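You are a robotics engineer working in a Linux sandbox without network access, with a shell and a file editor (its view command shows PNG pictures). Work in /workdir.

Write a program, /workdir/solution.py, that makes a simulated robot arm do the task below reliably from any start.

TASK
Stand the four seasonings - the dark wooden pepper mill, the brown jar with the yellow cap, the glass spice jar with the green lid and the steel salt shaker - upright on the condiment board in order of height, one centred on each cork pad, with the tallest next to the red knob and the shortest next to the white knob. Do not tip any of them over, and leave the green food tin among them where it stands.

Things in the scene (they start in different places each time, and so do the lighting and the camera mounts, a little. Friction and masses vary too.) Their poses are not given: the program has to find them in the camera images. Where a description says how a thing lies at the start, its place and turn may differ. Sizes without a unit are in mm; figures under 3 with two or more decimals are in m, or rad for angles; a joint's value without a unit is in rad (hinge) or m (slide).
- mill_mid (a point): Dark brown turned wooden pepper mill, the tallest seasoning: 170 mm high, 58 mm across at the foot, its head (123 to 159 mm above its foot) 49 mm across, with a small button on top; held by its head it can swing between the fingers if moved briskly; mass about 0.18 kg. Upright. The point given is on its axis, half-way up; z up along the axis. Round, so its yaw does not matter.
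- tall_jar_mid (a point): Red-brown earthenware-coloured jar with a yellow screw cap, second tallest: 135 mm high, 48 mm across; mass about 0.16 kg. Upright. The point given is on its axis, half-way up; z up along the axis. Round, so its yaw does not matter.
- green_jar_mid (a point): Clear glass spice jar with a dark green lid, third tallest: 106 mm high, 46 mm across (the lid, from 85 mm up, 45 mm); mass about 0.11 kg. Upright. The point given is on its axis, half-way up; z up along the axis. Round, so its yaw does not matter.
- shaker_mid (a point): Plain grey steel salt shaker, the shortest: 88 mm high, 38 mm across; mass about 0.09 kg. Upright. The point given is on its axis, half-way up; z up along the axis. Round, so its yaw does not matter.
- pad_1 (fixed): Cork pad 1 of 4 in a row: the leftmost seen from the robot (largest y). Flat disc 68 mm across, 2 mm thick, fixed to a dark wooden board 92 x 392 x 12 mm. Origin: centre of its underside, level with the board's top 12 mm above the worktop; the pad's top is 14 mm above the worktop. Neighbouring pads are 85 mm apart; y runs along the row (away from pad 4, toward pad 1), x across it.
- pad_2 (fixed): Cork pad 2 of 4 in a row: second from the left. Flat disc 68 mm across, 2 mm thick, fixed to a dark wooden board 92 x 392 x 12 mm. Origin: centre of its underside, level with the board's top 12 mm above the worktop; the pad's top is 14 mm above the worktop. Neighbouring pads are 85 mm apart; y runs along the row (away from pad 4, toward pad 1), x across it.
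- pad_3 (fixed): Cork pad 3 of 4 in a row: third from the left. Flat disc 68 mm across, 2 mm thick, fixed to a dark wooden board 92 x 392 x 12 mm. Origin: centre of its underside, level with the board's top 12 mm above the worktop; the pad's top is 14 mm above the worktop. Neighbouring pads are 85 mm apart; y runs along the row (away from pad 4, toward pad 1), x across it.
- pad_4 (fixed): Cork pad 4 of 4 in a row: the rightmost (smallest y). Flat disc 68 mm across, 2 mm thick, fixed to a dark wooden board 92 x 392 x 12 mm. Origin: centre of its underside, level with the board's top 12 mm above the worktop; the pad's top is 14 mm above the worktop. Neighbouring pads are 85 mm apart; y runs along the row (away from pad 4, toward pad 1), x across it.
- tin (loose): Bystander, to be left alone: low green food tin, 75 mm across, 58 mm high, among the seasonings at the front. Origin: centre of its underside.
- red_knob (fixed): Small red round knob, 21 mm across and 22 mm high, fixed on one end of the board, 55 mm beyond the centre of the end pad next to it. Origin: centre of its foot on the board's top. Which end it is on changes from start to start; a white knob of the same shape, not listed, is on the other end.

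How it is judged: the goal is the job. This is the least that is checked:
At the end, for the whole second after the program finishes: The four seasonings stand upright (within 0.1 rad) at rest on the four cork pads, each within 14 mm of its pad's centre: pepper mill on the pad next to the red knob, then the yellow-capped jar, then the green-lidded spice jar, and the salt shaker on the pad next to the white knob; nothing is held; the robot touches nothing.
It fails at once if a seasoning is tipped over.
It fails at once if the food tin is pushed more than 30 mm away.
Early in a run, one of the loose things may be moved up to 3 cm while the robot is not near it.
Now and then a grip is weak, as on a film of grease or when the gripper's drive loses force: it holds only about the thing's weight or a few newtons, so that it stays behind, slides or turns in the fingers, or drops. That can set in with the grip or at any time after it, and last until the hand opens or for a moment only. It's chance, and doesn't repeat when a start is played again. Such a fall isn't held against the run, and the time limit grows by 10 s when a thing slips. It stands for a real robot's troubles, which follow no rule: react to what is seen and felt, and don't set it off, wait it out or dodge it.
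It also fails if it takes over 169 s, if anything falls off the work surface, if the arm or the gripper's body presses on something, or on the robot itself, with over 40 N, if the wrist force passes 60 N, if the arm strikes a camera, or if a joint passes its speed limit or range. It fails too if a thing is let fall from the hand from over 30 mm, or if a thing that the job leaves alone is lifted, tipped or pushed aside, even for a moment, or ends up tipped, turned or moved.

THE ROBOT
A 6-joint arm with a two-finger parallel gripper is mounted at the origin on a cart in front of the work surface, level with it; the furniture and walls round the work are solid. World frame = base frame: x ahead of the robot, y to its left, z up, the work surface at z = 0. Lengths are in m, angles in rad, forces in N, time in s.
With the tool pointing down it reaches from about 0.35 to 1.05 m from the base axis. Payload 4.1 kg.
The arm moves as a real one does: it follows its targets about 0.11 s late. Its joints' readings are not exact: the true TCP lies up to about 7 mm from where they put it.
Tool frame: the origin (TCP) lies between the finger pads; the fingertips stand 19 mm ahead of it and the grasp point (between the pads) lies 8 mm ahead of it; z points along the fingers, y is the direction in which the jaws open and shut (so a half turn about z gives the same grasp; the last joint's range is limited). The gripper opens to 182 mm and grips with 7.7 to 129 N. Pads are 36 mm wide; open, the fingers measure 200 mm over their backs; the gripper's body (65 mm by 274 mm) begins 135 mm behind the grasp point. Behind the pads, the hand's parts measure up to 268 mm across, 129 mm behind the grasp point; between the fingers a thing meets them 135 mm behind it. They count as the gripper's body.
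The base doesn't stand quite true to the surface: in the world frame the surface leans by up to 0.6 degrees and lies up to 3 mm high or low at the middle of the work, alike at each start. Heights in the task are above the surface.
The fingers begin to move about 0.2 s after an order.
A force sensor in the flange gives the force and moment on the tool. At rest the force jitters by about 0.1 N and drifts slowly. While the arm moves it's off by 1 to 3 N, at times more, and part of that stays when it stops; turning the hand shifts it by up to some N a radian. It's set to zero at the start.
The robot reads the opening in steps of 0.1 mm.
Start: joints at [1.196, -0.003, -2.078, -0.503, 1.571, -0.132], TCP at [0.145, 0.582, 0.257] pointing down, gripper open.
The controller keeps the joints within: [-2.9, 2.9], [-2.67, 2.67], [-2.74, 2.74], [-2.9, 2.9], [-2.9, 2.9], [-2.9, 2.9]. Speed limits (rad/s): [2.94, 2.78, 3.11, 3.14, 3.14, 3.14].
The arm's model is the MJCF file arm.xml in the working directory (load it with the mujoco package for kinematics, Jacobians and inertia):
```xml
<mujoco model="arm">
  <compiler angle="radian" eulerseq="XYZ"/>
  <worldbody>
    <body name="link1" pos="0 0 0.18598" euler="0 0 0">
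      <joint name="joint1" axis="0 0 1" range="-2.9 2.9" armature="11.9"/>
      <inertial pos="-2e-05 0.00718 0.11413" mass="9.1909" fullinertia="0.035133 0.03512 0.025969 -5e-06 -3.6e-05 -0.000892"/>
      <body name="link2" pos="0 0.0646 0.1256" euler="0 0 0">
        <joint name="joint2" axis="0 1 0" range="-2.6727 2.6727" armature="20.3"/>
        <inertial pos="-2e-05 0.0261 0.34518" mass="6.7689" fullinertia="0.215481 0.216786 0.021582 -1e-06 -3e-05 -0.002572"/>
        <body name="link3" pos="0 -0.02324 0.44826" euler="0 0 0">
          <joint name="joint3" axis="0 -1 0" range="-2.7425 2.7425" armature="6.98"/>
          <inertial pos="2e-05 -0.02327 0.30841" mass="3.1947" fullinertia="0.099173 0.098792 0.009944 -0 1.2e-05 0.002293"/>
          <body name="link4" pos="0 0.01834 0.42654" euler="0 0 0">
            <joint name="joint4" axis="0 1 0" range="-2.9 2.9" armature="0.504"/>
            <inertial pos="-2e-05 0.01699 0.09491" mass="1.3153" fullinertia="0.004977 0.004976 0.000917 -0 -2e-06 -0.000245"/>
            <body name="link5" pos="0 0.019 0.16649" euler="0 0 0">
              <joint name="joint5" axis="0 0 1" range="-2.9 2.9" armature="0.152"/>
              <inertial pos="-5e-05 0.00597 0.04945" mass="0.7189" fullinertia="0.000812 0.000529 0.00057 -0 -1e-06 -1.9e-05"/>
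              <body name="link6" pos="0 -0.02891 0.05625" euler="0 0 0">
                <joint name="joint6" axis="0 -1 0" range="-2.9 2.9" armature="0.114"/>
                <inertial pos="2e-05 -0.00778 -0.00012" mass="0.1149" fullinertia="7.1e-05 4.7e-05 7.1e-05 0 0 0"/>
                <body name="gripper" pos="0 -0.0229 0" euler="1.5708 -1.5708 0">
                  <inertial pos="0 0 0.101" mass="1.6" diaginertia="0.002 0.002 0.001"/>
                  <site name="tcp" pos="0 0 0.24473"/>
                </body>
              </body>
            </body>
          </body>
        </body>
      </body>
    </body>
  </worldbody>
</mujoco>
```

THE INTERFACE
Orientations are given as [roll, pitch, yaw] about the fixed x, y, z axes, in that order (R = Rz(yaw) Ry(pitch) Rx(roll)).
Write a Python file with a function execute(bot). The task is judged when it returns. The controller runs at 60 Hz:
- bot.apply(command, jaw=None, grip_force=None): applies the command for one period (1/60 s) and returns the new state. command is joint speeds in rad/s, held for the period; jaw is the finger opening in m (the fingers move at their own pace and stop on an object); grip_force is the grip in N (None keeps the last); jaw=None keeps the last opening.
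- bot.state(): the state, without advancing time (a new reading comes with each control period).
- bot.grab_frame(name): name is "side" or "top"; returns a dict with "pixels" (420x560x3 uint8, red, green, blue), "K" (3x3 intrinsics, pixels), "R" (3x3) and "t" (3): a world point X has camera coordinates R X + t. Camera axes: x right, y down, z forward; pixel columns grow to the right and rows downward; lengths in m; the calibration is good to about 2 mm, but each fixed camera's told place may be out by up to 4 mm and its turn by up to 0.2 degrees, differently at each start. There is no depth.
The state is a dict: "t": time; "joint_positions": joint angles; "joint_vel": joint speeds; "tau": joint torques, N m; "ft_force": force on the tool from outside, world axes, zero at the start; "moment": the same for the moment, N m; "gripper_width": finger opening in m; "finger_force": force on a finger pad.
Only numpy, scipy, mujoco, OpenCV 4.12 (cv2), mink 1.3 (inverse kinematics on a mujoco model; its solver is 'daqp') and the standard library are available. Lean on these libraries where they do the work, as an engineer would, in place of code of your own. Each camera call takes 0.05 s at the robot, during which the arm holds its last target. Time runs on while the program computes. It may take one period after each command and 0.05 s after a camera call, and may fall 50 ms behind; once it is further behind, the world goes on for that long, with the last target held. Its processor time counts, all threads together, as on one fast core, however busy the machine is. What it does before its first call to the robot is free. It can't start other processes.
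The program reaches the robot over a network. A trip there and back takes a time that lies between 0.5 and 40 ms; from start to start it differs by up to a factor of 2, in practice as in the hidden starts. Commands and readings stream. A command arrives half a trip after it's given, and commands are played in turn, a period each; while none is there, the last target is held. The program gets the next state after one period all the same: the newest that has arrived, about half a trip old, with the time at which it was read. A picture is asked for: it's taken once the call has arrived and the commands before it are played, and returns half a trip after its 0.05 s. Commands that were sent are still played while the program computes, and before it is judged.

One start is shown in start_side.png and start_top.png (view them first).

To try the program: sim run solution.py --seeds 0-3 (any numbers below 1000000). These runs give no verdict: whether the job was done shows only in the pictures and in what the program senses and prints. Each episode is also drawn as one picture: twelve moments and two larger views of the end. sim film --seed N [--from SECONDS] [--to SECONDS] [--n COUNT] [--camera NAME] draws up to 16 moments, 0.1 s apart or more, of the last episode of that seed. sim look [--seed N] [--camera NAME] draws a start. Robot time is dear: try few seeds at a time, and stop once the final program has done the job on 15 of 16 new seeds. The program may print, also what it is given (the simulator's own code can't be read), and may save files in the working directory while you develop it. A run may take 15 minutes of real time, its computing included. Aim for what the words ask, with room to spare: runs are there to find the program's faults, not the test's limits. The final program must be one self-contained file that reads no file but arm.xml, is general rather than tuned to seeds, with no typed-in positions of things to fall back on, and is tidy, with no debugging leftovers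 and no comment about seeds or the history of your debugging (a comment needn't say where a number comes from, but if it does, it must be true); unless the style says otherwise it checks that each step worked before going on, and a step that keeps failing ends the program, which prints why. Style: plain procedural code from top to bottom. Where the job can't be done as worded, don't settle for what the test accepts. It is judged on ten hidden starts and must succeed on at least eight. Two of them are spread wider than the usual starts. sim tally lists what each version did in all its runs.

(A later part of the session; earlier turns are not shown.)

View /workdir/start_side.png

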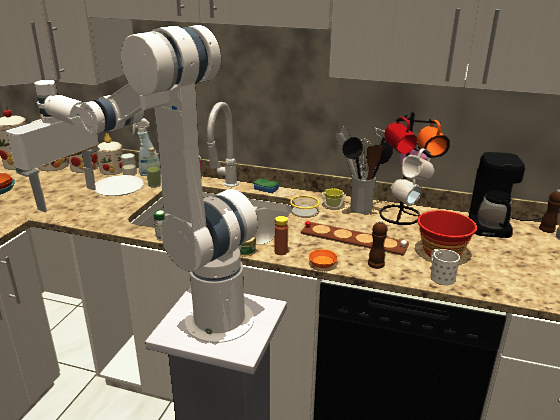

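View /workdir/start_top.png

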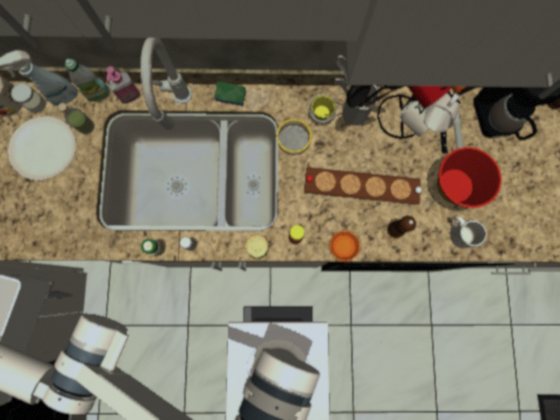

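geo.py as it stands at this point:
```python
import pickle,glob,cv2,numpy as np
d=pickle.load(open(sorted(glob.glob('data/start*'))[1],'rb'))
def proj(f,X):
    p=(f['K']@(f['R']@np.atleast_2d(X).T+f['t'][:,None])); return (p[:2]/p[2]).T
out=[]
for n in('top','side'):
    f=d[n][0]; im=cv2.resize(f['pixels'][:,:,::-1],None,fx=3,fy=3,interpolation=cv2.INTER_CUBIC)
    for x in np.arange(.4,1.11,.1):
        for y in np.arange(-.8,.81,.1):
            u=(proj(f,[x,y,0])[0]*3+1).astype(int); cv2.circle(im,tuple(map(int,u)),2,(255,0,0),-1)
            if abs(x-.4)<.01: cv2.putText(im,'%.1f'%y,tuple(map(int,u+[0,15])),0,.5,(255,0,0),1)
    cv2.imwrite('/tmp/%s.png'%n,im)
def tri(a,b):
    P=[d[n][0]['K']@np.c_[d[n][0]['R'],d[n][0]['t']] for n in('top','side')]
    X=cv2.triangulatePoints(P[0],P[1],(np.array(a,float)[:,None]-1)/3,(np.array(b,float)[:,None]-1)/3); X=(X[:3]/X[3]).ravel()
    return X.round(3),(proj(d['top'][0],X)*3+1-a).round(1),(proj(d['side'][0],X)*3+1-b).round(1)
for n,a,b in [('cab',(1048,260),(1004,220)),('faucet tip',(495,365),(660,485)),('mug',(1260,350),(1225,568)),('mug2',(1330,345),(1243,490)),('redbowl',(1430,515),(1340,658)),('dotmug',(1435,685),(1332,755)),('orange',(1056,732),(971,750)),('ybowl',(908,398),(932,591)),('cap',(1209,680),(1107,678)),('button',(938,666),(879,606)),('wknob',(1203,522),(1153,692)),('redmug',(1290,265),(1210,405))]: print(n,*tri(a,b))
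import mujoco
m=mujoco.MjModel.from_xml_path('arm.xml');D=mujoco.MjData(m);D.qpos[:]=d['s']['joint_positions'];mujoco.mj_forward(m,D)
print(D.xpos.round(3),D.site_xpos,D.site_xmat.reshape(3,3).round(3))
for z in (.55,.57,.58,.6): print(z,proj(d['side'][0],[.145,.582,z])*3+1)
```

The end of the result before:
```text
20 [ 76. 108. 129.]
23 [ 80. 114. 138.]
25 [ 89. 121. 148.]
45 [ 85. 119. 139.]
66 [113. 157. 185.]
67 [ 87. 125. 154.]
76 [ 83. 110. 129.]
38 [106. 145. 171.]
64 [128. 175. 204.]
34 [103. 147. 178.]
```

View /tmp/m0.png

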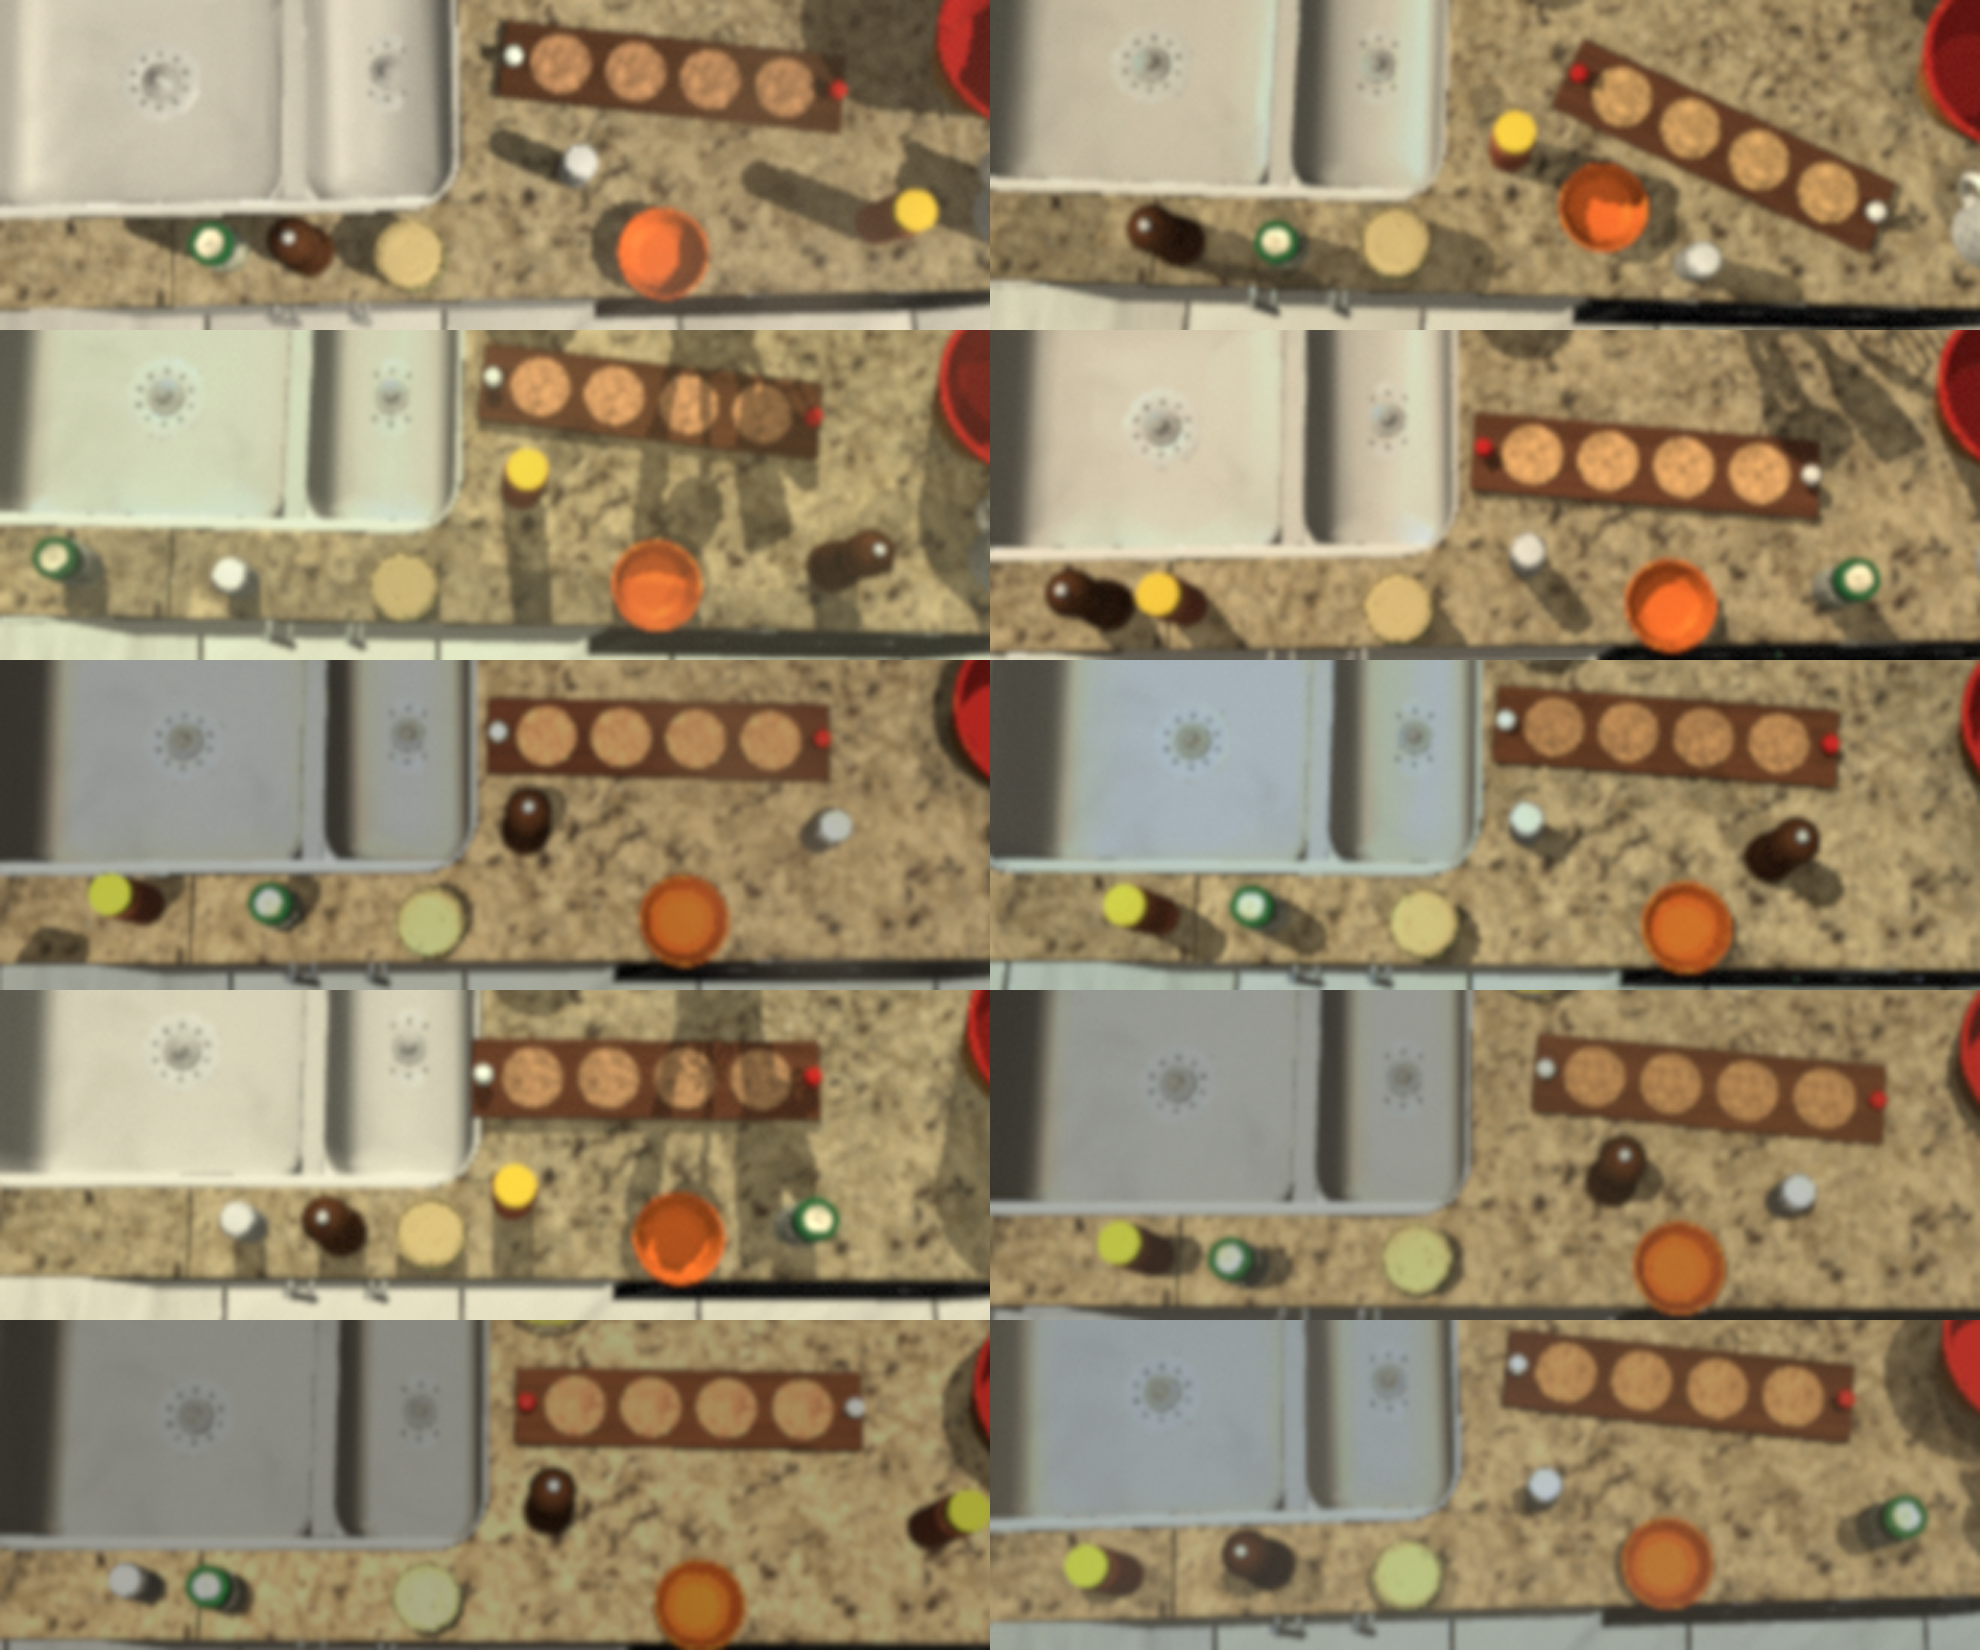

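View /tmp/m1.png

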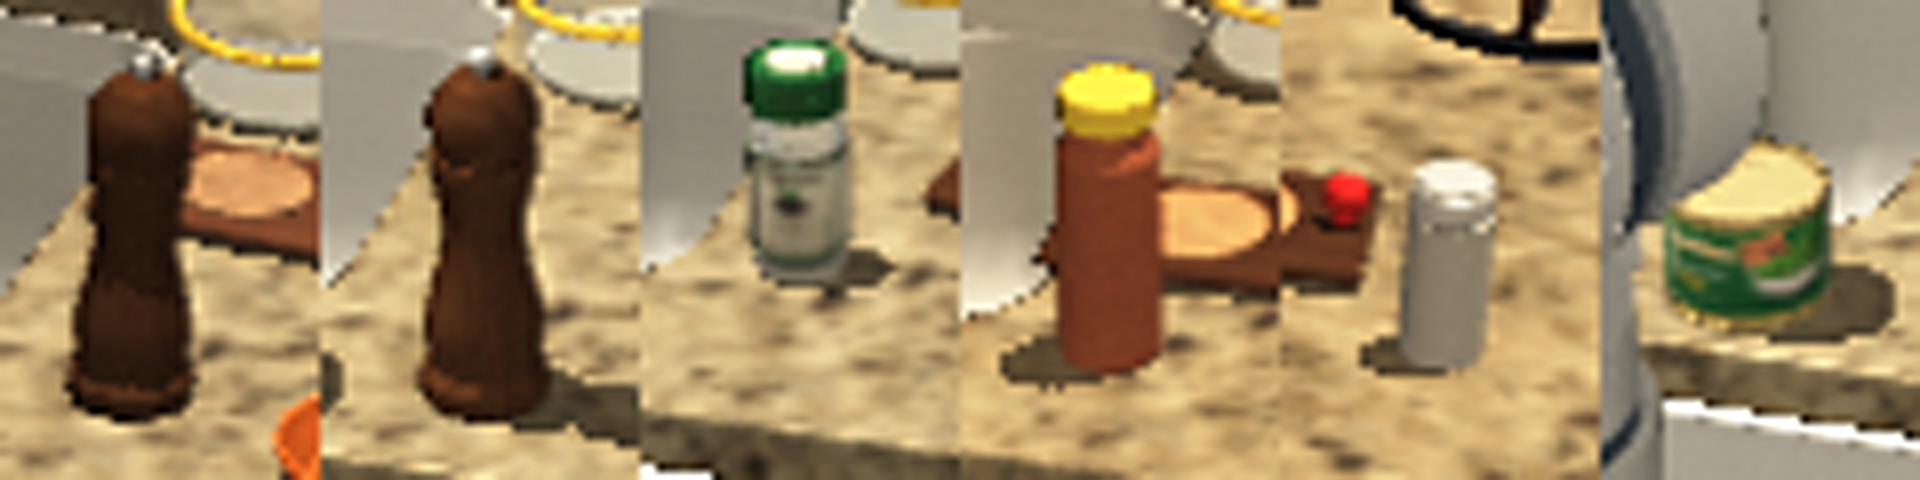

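```bash
cd /workdir; cat > vis.py <<'E'
import cv2
import numpy as np
from scipy import ndimage, optimize

cv2.setNumThreads(1)

# Part of the worktop that is searched, as a grid whose rows run along x.
CELL = 0.003
GRID_X = np.arange(0.32, 0.76, CELL)
GRID_Y = np.arange(-0.56, 0.60, CELL)
GRID = np.stack(np.meshgrid(GRID_X, GRID_Y, indexing="ij"), axis=-1)
WORKTOP_RGB = np.array([155.0, 130.0, 90.0])

PAD_TOP, PAD_RADIUS, PAD_PITCH = 0.014, 0.034, 0.085
KNOB_OFFSET = 1.5 * PAD_PITCH + 0.055

# marks: (colour, height, inner radius, outer radius) of rings seen from above
# rim: (channel, height, radius) of the edge that gives the exact centre
THINGS = {
    "mill": dict(marks=[("dark", 0.150, 0.011, 0.019), ("dark", 0.080, 0.012, 0.018),
                        ("dark", 0.020, 0.012, 0.022), ("spot", 0.168, 0, 0.003)],
                 rim=("blue", 0.166, 0.006)),
    "jar": dict(marks=[("yellow", 0.135, 0, 0.018), ("not yellow", 0.130, 0.030, 0.036)],
                rim=("yellowness", 0.131, 0.023)),
    "green": dict(marks=[("green", 0.106, 0.016, 0.021), ("grey", 0.106, 0, 0.008)],
                  rim=("blue", 0.106, 0.013)),
    "shaker": dict(marks=[("grey", 0.088, 0, 0.008), ("grey", 0.088, 0.011, 0.015), ("outline", 0.086, 0.019, 0.019)],
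                   rim=("blue", 0.086, 0.018)),
    "tin": dict(marks=[("tan", 0.058, 0, 0.030), ("smooth", 0.058, 0, 0.027), ("outline", 0.058, 0.037, 0.037)],
                rim=("red", 0.058, 0.037)),
}


def project(view, xy, z):
    xy = np.asarray(xy, float)
    P = view["P"]
    p = xy @ P[:, :2].T + P[:, 2] * z + P[:, 3]
    return p[..., :2] / p[..., 2:]


def sample(view, channel, xy, z):
    uv = project(view, xy, z)
    return ndimage.map_coordinates(view[channel], [uv[..., 1], uv[..., 0]], order=1, mode="nearest")


def rectify(view, channel, z):
    plane = np.array([[0, CELL, GRID_X[0]], [CELL, 0, GRID_Y[0]], [0, 0, z], [0, 0, 1]])
    return cv2.warpPerspective(view[channel], view["P"] @ plane, GRID.shape[1::-1],
                               flags=cv2.INTER_LINEAR | cv2.WARP_INVERSE_MAP)


def ramp(value, zero, one):
    return np.clip((value - zero) / (one - zero), 0, 1)


def make_view(frame):
    view = {"P": frame["K"] @ np.c_[frame["R"], frame["t"]], "rgb": frame["pixels"].astype(np.float32)}
    patch = rectify(view, "rgb", 0)[(GRID_X > 0.36) & (GRID_X < 0.72)][:, (GRID_Y > -0.5) & (GRID_Y < -0.03)]
    rgb = view["rgb"] * np.float32(WORKTOP_RGB / np.median(patch, axis=(0, 1)))
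    r, g, b = cv2.split(rgb)
    total = r + g + b + 20
    warmth, yellowness = (r - g) / total, (g - b - 0.5 * (r - g)) / total
    grain = cv2.blur(np.abs(g - cv2.blur(g, (5, 5))), (3, 3)) / (g + 20)
    view.update({
        "red": r, "blue": b, "warmth": warmth, "yellowness": g - b - 0.5 * (r - g),
        "yellow": ramp(yellowness, 0.14, 0.20),
        "not yellow": ramp(yellowness, 0.20, 0.14),
        "green": ramp(warmth, -0.01, -0.08) * ramp(r, 150, 110),
        "grey": ramp(b / total, 0.255, 0.285) * ramp(b, 80, 115),
        "dark": ramp(g, 100, 75) * ramp(warmth, 0.0, 0.04),
        "spot": ramp(b - cv2.medianBlur(b.astype(np.uint8), 9), 10, 45),
        "wood": ramp(warmth, 0.12, 0.18),
        "tan": ramp(b / total, 0.30, 0.28) * ramp(warmth, 0.14, 0.10) * ramp(yellowness, 0.20, 0.16),
        "smooth": ramp(grain, 0.035, 0.015),
    })
    return view


def ring_mean(image, inner, outer):
    n = int(outer / CELL) + 1
    distance = CELL * np.hypot(*np.mgrid[-n:n + 1, -n:n + 1])
    kernel = ramp(distance, outer + CELL / 2, outer - CELL / 2)
    if inner > 0:
        kernel *= ramp(distance, inner - CELL / 2, inner + CELL / 2)
    return cv2.filter2D(image, -1, np.float32(kernel / kernel.sum()))


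SPOKES = np.array([[np.cos(a), np.sin(a)] for a in np.linspace(0, 2 * np.pi, 24, endpoint=False)])


def rim_strength(view, centres, channel, z, radius, reach=0.003):
    """How clearly a bright disc of this radius stands out all round each centre."""
    centres = np.asarray(centres)[..., None, :]
    inside = sample(view, channel, centres + (radius - reach) * SPOKES, z)
    outside = sample(view, channel, centres + (radius + reach) * SPOKES, z)
    step = inside - outside
    return np.mean(step / np.sqrt(np.abs(step) + 10), axis=-1)


def find(view, name, near=None):
    thing = THINGS[name]
    score = np.ones(GRID.shape[:2], np.float32)
    for colour, z, inner, outer in thing["marks"]:
        if colour != "outline":
            score *= ring_mean(rectify(view, colour, z), inner, outer)
    cells = score > 0.1
    if not cells.any():
        return None, 0, 0
    strength = rim_strength(view, GRID[cells], *thing["rim"]) * score[cells]
    best = GRID[cells][strength.argmax()]
    far = np.linalg.norm(GRID[cells] - best, axis=1) > 0.03
    second = strength[far].max() if far.any() else 0
    fine = best + np.mgrid[-8:9, -8:9].reshape(2, -1).T * 0.0005
    return fine[rim_strength(view, fine, *thing["rim"]).argmax()], strength.max(), second


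def pad_centres(pose):
    x, y, angle = pose
    return [x, y] + np.outer(np.arange(-1.5, 2) * PAD_PITCH, [np.cos(angle), np.sin(angle)])


def find_board(view):
    wood = rectify(view, "wood", PAD_TOP)
    pad = ring_mean(wood, 0.037, 0.043) * (1 - ring_mean(wood, 0, 0.028))
    best = (0, None)
    for angle in np.radians(np.arange(30, 151, 2)):
        row = sum(cv2.warpAffine(pad, np.array([[1, 0, -dy / CELL], [0, 1, -dx / CELL]]), pad.shape[::-1])
                  for dx, dy in pad_centres([0, 0, angle])) / 4
        if row.max() > best[0]:
            best = (row.max(), np.r_[GRID.reshape(-1, 2)[row.argmax()], angle])
    pose = optimize.minimize(
        lambda p: -rim_strength(view, pad_centres(p), "red", PAD_TOP, PAD_RADIUS).sum(), best[1], method="Nelder-Mead",
        options=dict(initial_simplex=best[1] + np.vstack([np.zeros(3), np.diag([0.002, 0.002, 0.02])]), xatol=1e-4, fatol=1e-2)).x
    pads = pad_centres(pose)
    knobs = pose[:2] + np.outer([-KNOB_OFFSET, KNOB_OFFSET], [np.cos(pose[2]), np.sin(pose[2])])
    redness = [sample(view, "warmth", k + 0.004 * SPOKES, 0.028).mean() for k in knobs]
    return pads, knobs, best[0], redness
E
cat > tv.py <<'E'
import pickle,glob,cv2,numpy as np,time,sys
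from vis import *
f0=pickle.load(open(sorted(glob.glob('data/start*'))[1],'rb'))['top'][0]
res={n:[] for n in THINGS}; B=[]; ims=[]
for i in range(80):
    im=cv2.imread('looks/top_%d.png'%i); f=dict(f0,pixels=im[:,:,::-1].copy())
    t=time.time(); v=make_view(f); o=im.copy()
    for k,n in enumerate(THINGS):
        p,s,s2=find(v,n); res[n].append((s,s2,*(p if p is not None else (0,0))))
        if p is not None: cv2.putText(o,n[0],tuple(map(int,project(v,p,THINGS[n]['rim'][1])+[-4,-9])),0,.5,(255,0,0),2)
    t1=time.time()
    pads,knobs,s,red=find_board(v); B.append((s,min(red),max(red),pads[:,0].max()))
    for p in pads: cv2.circle(o,tuple(map(int,project(v,p,.014)+.5)),1,(255,0,0),-1)
    ims.append(o[140:270,100:470])
print(t1-t,time.time()-t1)
np.set_printoptions(precision=3,suppress=True,linewidth=200)
for n in res:
    r=np.array(res[n]); k=np.argsort(r[:,0])[:5]; j=np.argsort(-r[:,1]/(r[:,0]+1e-9))[:5]
    print(n,'med',np.median(r[:,0]),'low',k,r[k,0],'ratio',j,r[j,1]/r[j,0],'max2',r[:,1].max(),r[:,2:].min(0),r[:,2:].max(0),np.sort(np.hypot(*r[:,2:].T))[:3])
print(np.min(B,0),np.max(B,0))
cv2.imwrite('/tmp/m0.png',np.vstack([np.hstack(ims[i*5:i*5+5]) for i in range(16)]))
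E
python tv.py
```

View /tmp/m0.png

```text
0.3069286346435547 0.07291388511657715
mill med 7.265782594680786 low [71 17 34 42 54] [4.843 5.159 5.593 5.805 5.811] ratio [ 1 20 74 78  8] [0.557 0.538 0.529 0.51  0.496] max2 4.127187728881836 [ 0.369 -0.475] [0.529 0.423] [0.42  0.427 0.428]
jar med 7.341583967208862 low [72 19 15  6 24] [5.579 5.996 6.006 6.324 6.361] ratio [57 42 68 23 67] [0.548 0.329 0.19  0.164 0.158] max2 4.402747631072998 [ 0.355 -0.497] [0.508 0.449] [0.401 0.411 0.413]
green med 5.406968355178833 low [71 45 70 72 53] [1.264 1.784 2.037 2.174 2.182] ratio [ 1 20 45 49 25] [0.168 0.156 0.128 0.117 0.091] max2 0.5871886014938354 [ 0.336 -0.477] [0.523 0.449] [0.397 0.411 0.412]
shaker med 6.899544715881348 low [70 71 41 64 54] [4.986 5.474 5.883 5.995 5.997] ratio [75 70 73 10 59] [0.992 0.88  0.88  0.841 0.76 ] max2 6.3523125648498535 [ 0.361 -0.56 ] [0.493 0.455] [0.399 0.415 0.415]
tin med 3.8435720205307007 low [ 6 64  5 32  8] [2.216 2.234 2.459 2.681 2.686] ratio [ 5  6 24 32  3] [0.951 0.945 0.932 0.916 0.906] max2 2.9153621196746826 [ 0.341 -0.327] [0.409 0.095] [0.358 0.363 0.364]
[ 0.175 -0.018  0.011  0.331] [0.868 0.117 0.527 0.635]
```

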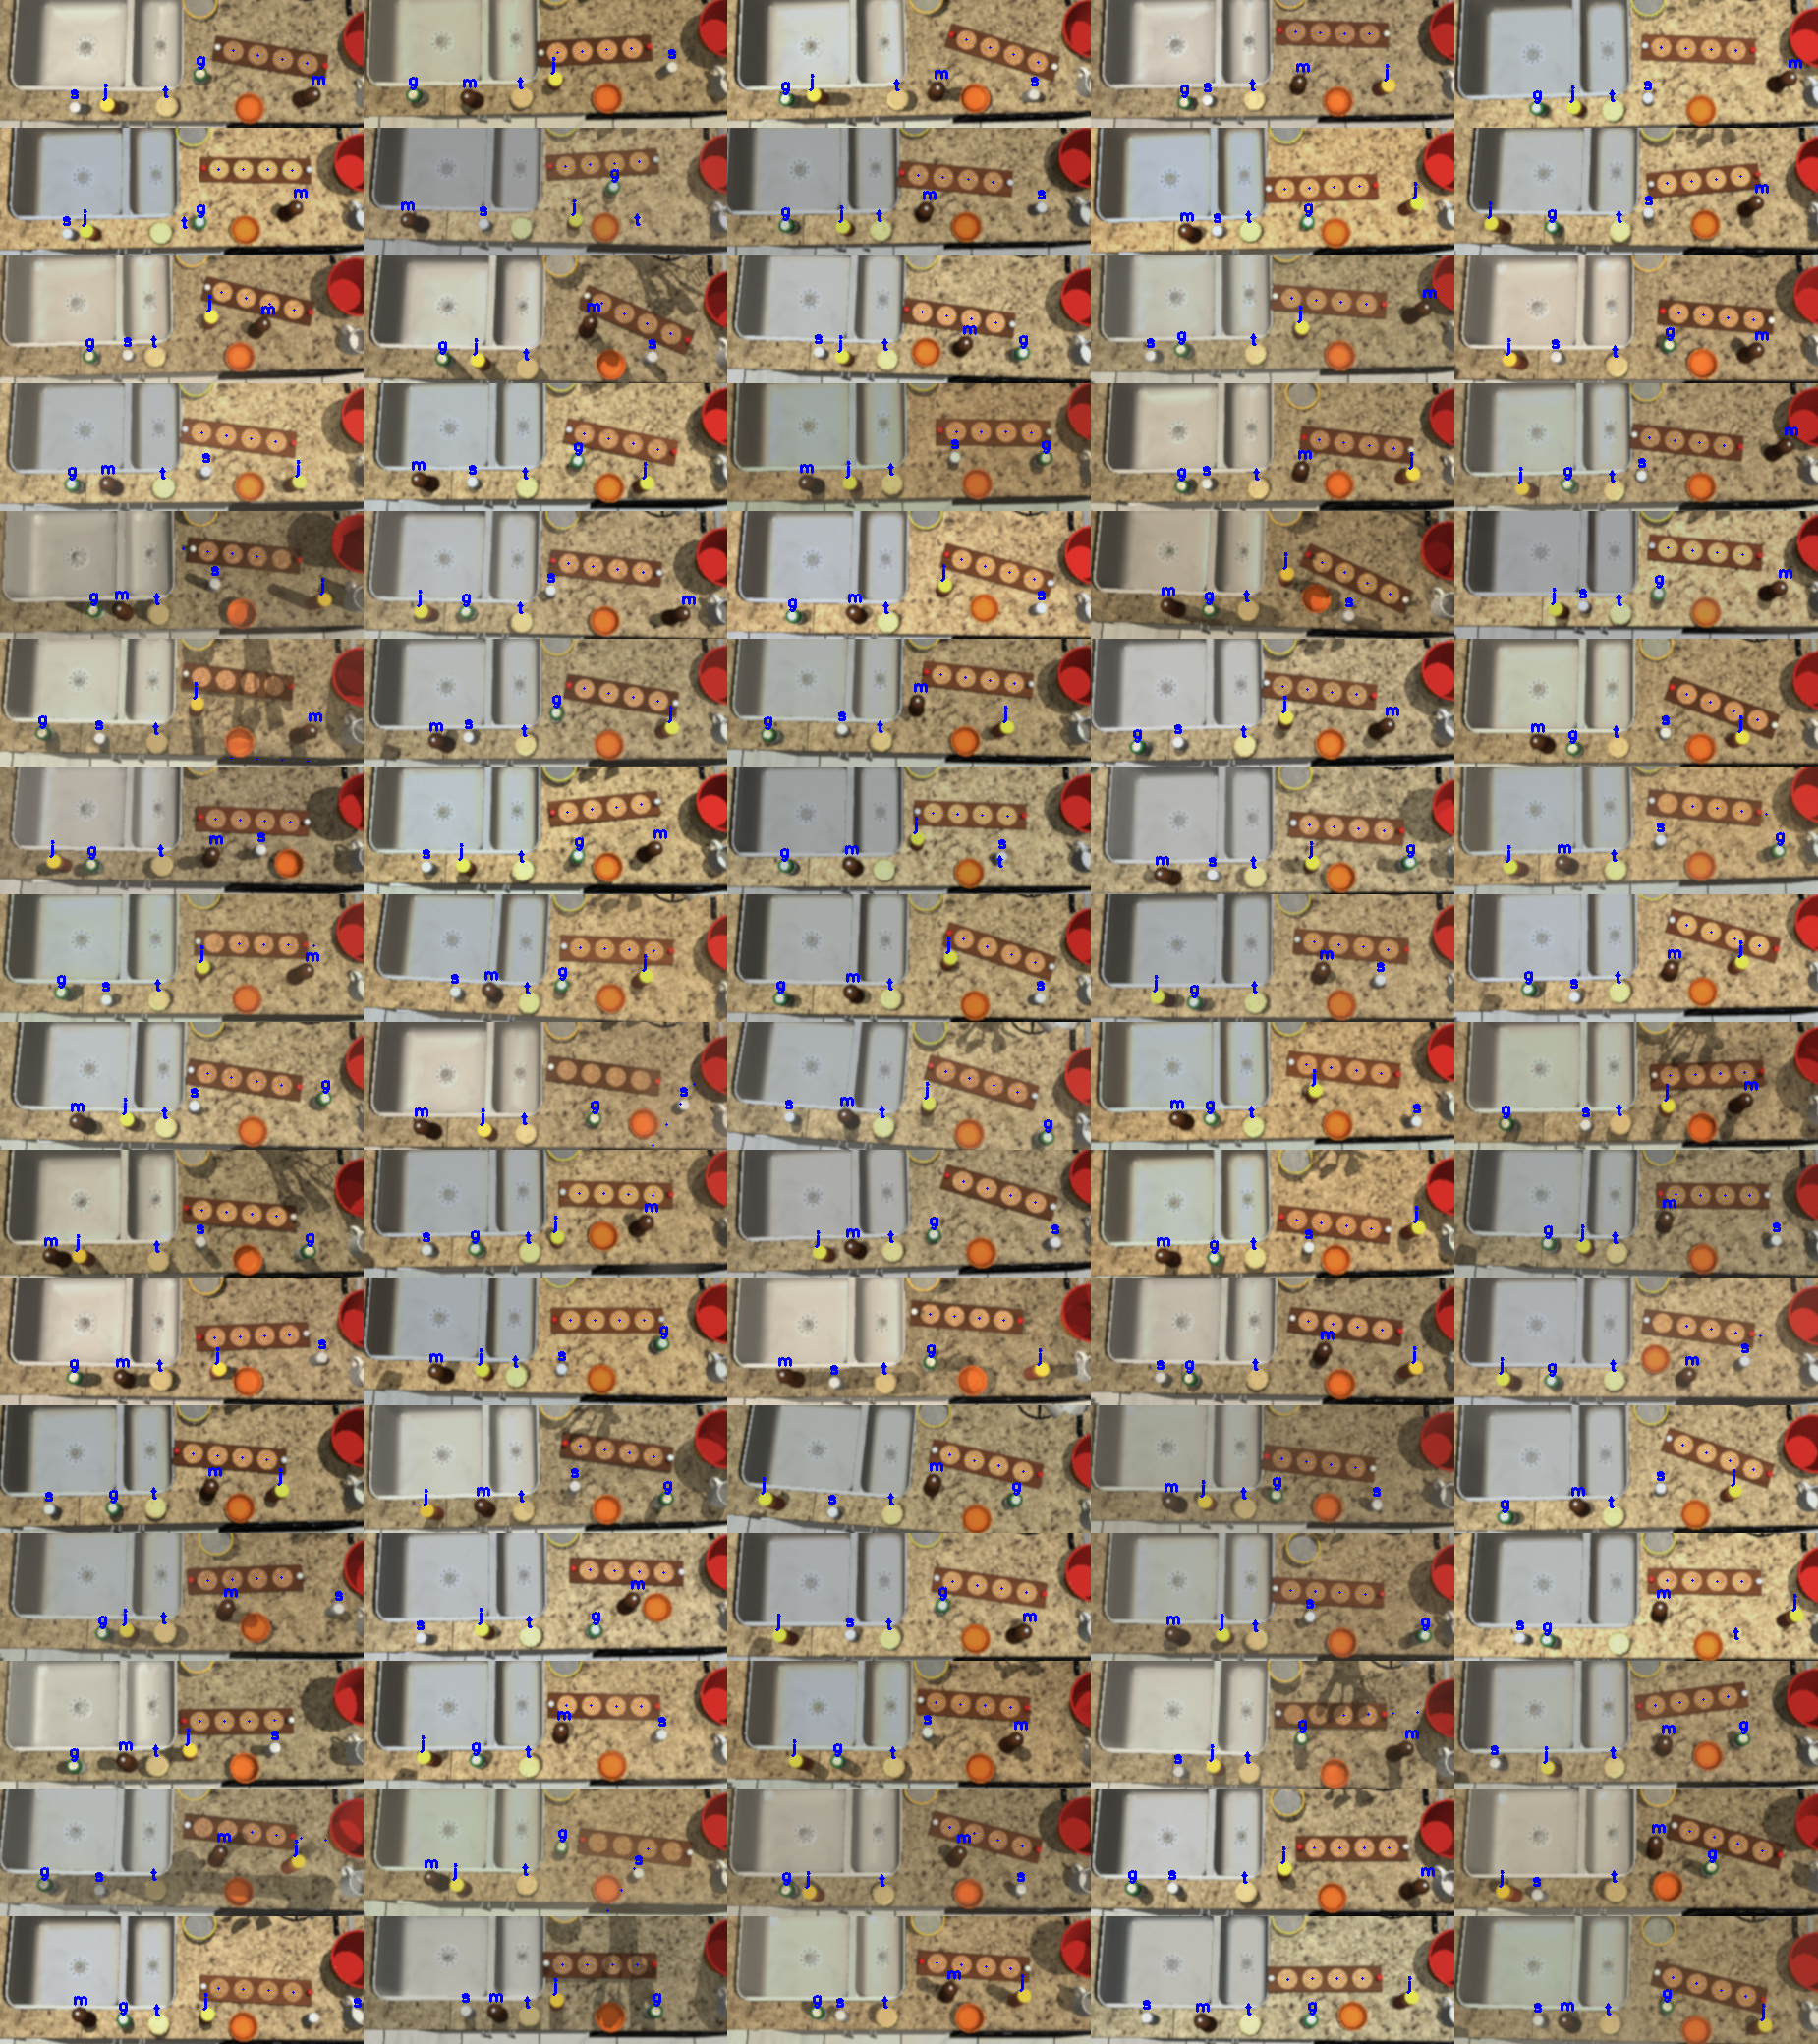

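```bash
cd /workdir; python - <<'E'
s=open('vis.py').read()
s=s.replace('("outline", 0.086, 0.019, 0.019)','("tinted", 0.086, 0.030, 0.040)').replace(', ("outline", 0.058, 0.037, 0.037)','')
s=s.replace('rim=("red", 0.058, 0.037)','rim=("lum", 0.058, 0.037)').replace('"red": r,','"red": r, "lum": g, "tinted": ramp(b / total, 0.275, 0.255),')
s=s.replace('''    return np.mean(step / np.sqrt(np.abs(step) + 10), axis=-1)''','''    return np.mean(step / np.sqrt(np.abs(step) + 10), axis=-1) if not weak else np.sort(step / np.sqrt(np.abs(step) + 10), axis=-1)[..., :16].mean(-1)''').replace('reach=0.003):','reach=0.003, weak=False):').replace('''rim_strength(view, GRID[cells], *thing["rim"])''','''rim_strength(view, GRID[cells], *thing["rim"], weak=True)''')
s=s.replace('''ramp(warmth, -0.01, -0.08) * ramp(r, 150, 110)''','''ramp(warmth, 0.01, -0.04) * ramp(r, 170, 130)''')
s=s.replace('''    grain = cv2.blur(np.abs(g - cv2.blur(g, (5, 5))), (3, 3)) / (g + 20)''','''    soft = cv2.GaussianBlur(g, (0, 0), 0.8)
    grain = np.hypot(*np.gradient(soft)) / (soft + 20)''').replace('ramp(grain, 0.035, 0.015)','ramp(grain, 0.025, 0.010)')
a=s.index('    wood = rectify');b=s.index('    pose = optimize')
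s=s[:a]+'''    along, across = np.meshgrid(np.arange(-68, 69) * CELL, np.arange(-18, 19) * CELL)
    pattern = np.float32((np.abs(along) > 0.196) | (np.abs(across) > 0.046))
    for x, _ in pad_centres([0, 0, 0]):
        pattern[np.hypot(along - x, across) < PAD_RADIUS] = 1
    pattern = cv2.GaussianBlur(pattern, (0, 0), 1)
    image = np.log(rectify(view, "lum", PAD_TOP) + 10)
    middle = np.array(image.shape[::-1]) / 2
    best = (-1, None)
    for turn in range(-45, 46, 3):
        upright = cv2.getRotationMatrix2D(middle, turn, 1) + [[0, 0, 0], [0, 0, middle[1]]]
        turned = cv2.warpAffine(image, upright, (image.shape[1], 2 * image.shape[0]), borderValue=float(image.mean()))
        _, match, _, corner = cv2.minMaxLoc(cv2.matchTemplate(turned, pattern, cv2.TM_CCOEFF_NORMED))
        if match > best[0]:
            column, row = cv2.invertAffineTransform(upright) @ [corner[0] + 68, corner[1] + 18, 1]
            best = (match, np.array([GRID_X[0] + row * CELL, GRID_Y[0] + column * CELL, np.radians(90 - turn)]))
'''+s[b:]
open('vis.py','w').write(s)
E
python tv.py
```

View /tmp/m0.png

```text
0.2530832290649414 0.08703446388244629
mill med 7.157473087310791 low [71 17 34 42 54] [4.797 5.07  5.471 5.692 5.728] ratio [ 1 74 20 78 63] [0.556 0.511 0.502 0.502 0.483] max2 4.074150562286377 [ 0.369 -0.475] [0.529 0.423] [0.42  0.427 0.428]
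jar med 7.0845654010772705 low [72 19 15 24 56] [5.325 5.542 5.742 6.043 6.089] ratio [57 42 23  5 77] [0.463 0.219 0.159 0.152 0.149] max2 3.62845778465271 [ 0.355 -0.497] [0.508 0.449] [0.401 0.411 0.413]
green med 6.036901235580444 low [45 72 53 70 71] [2.121 2.443 2.495 2.523 2.614] ratio [ 8 20  1 48  5] [0.165 0.135 0.13  0.128 0.11 ] max2 1.1976855993270874 [ 0.336 -0.477] [0.523 0.449] [0.397 0.411 0.412]
shaker med 6.056453227996826 low [69 70 42 26 27] [4.541 4.606 4.695 4.714 4.724] ratio [62 36  8 37 24] [0.883 0.742 0.726 0.716 0.691] max2 4.392075061798096 [ 0.361 -0.506] [0.493 0.455] [0.399 0.415 0.415]
tin med 2.959104061126709 low [ 3 64 71 41 70] [1.415 1.749 1.813 1.873 1.968] ratio [32 39 64 78  3] [0.81  0.729 0.715 0.711 0.705] max2 2.3946244716644287 [0.353 0.037] [0.408 0.095] [0.358 0.363 0.365]
[ 0.732 -0.018  0.298  0.492] [0.929 0.026 0.527 0.635]
```

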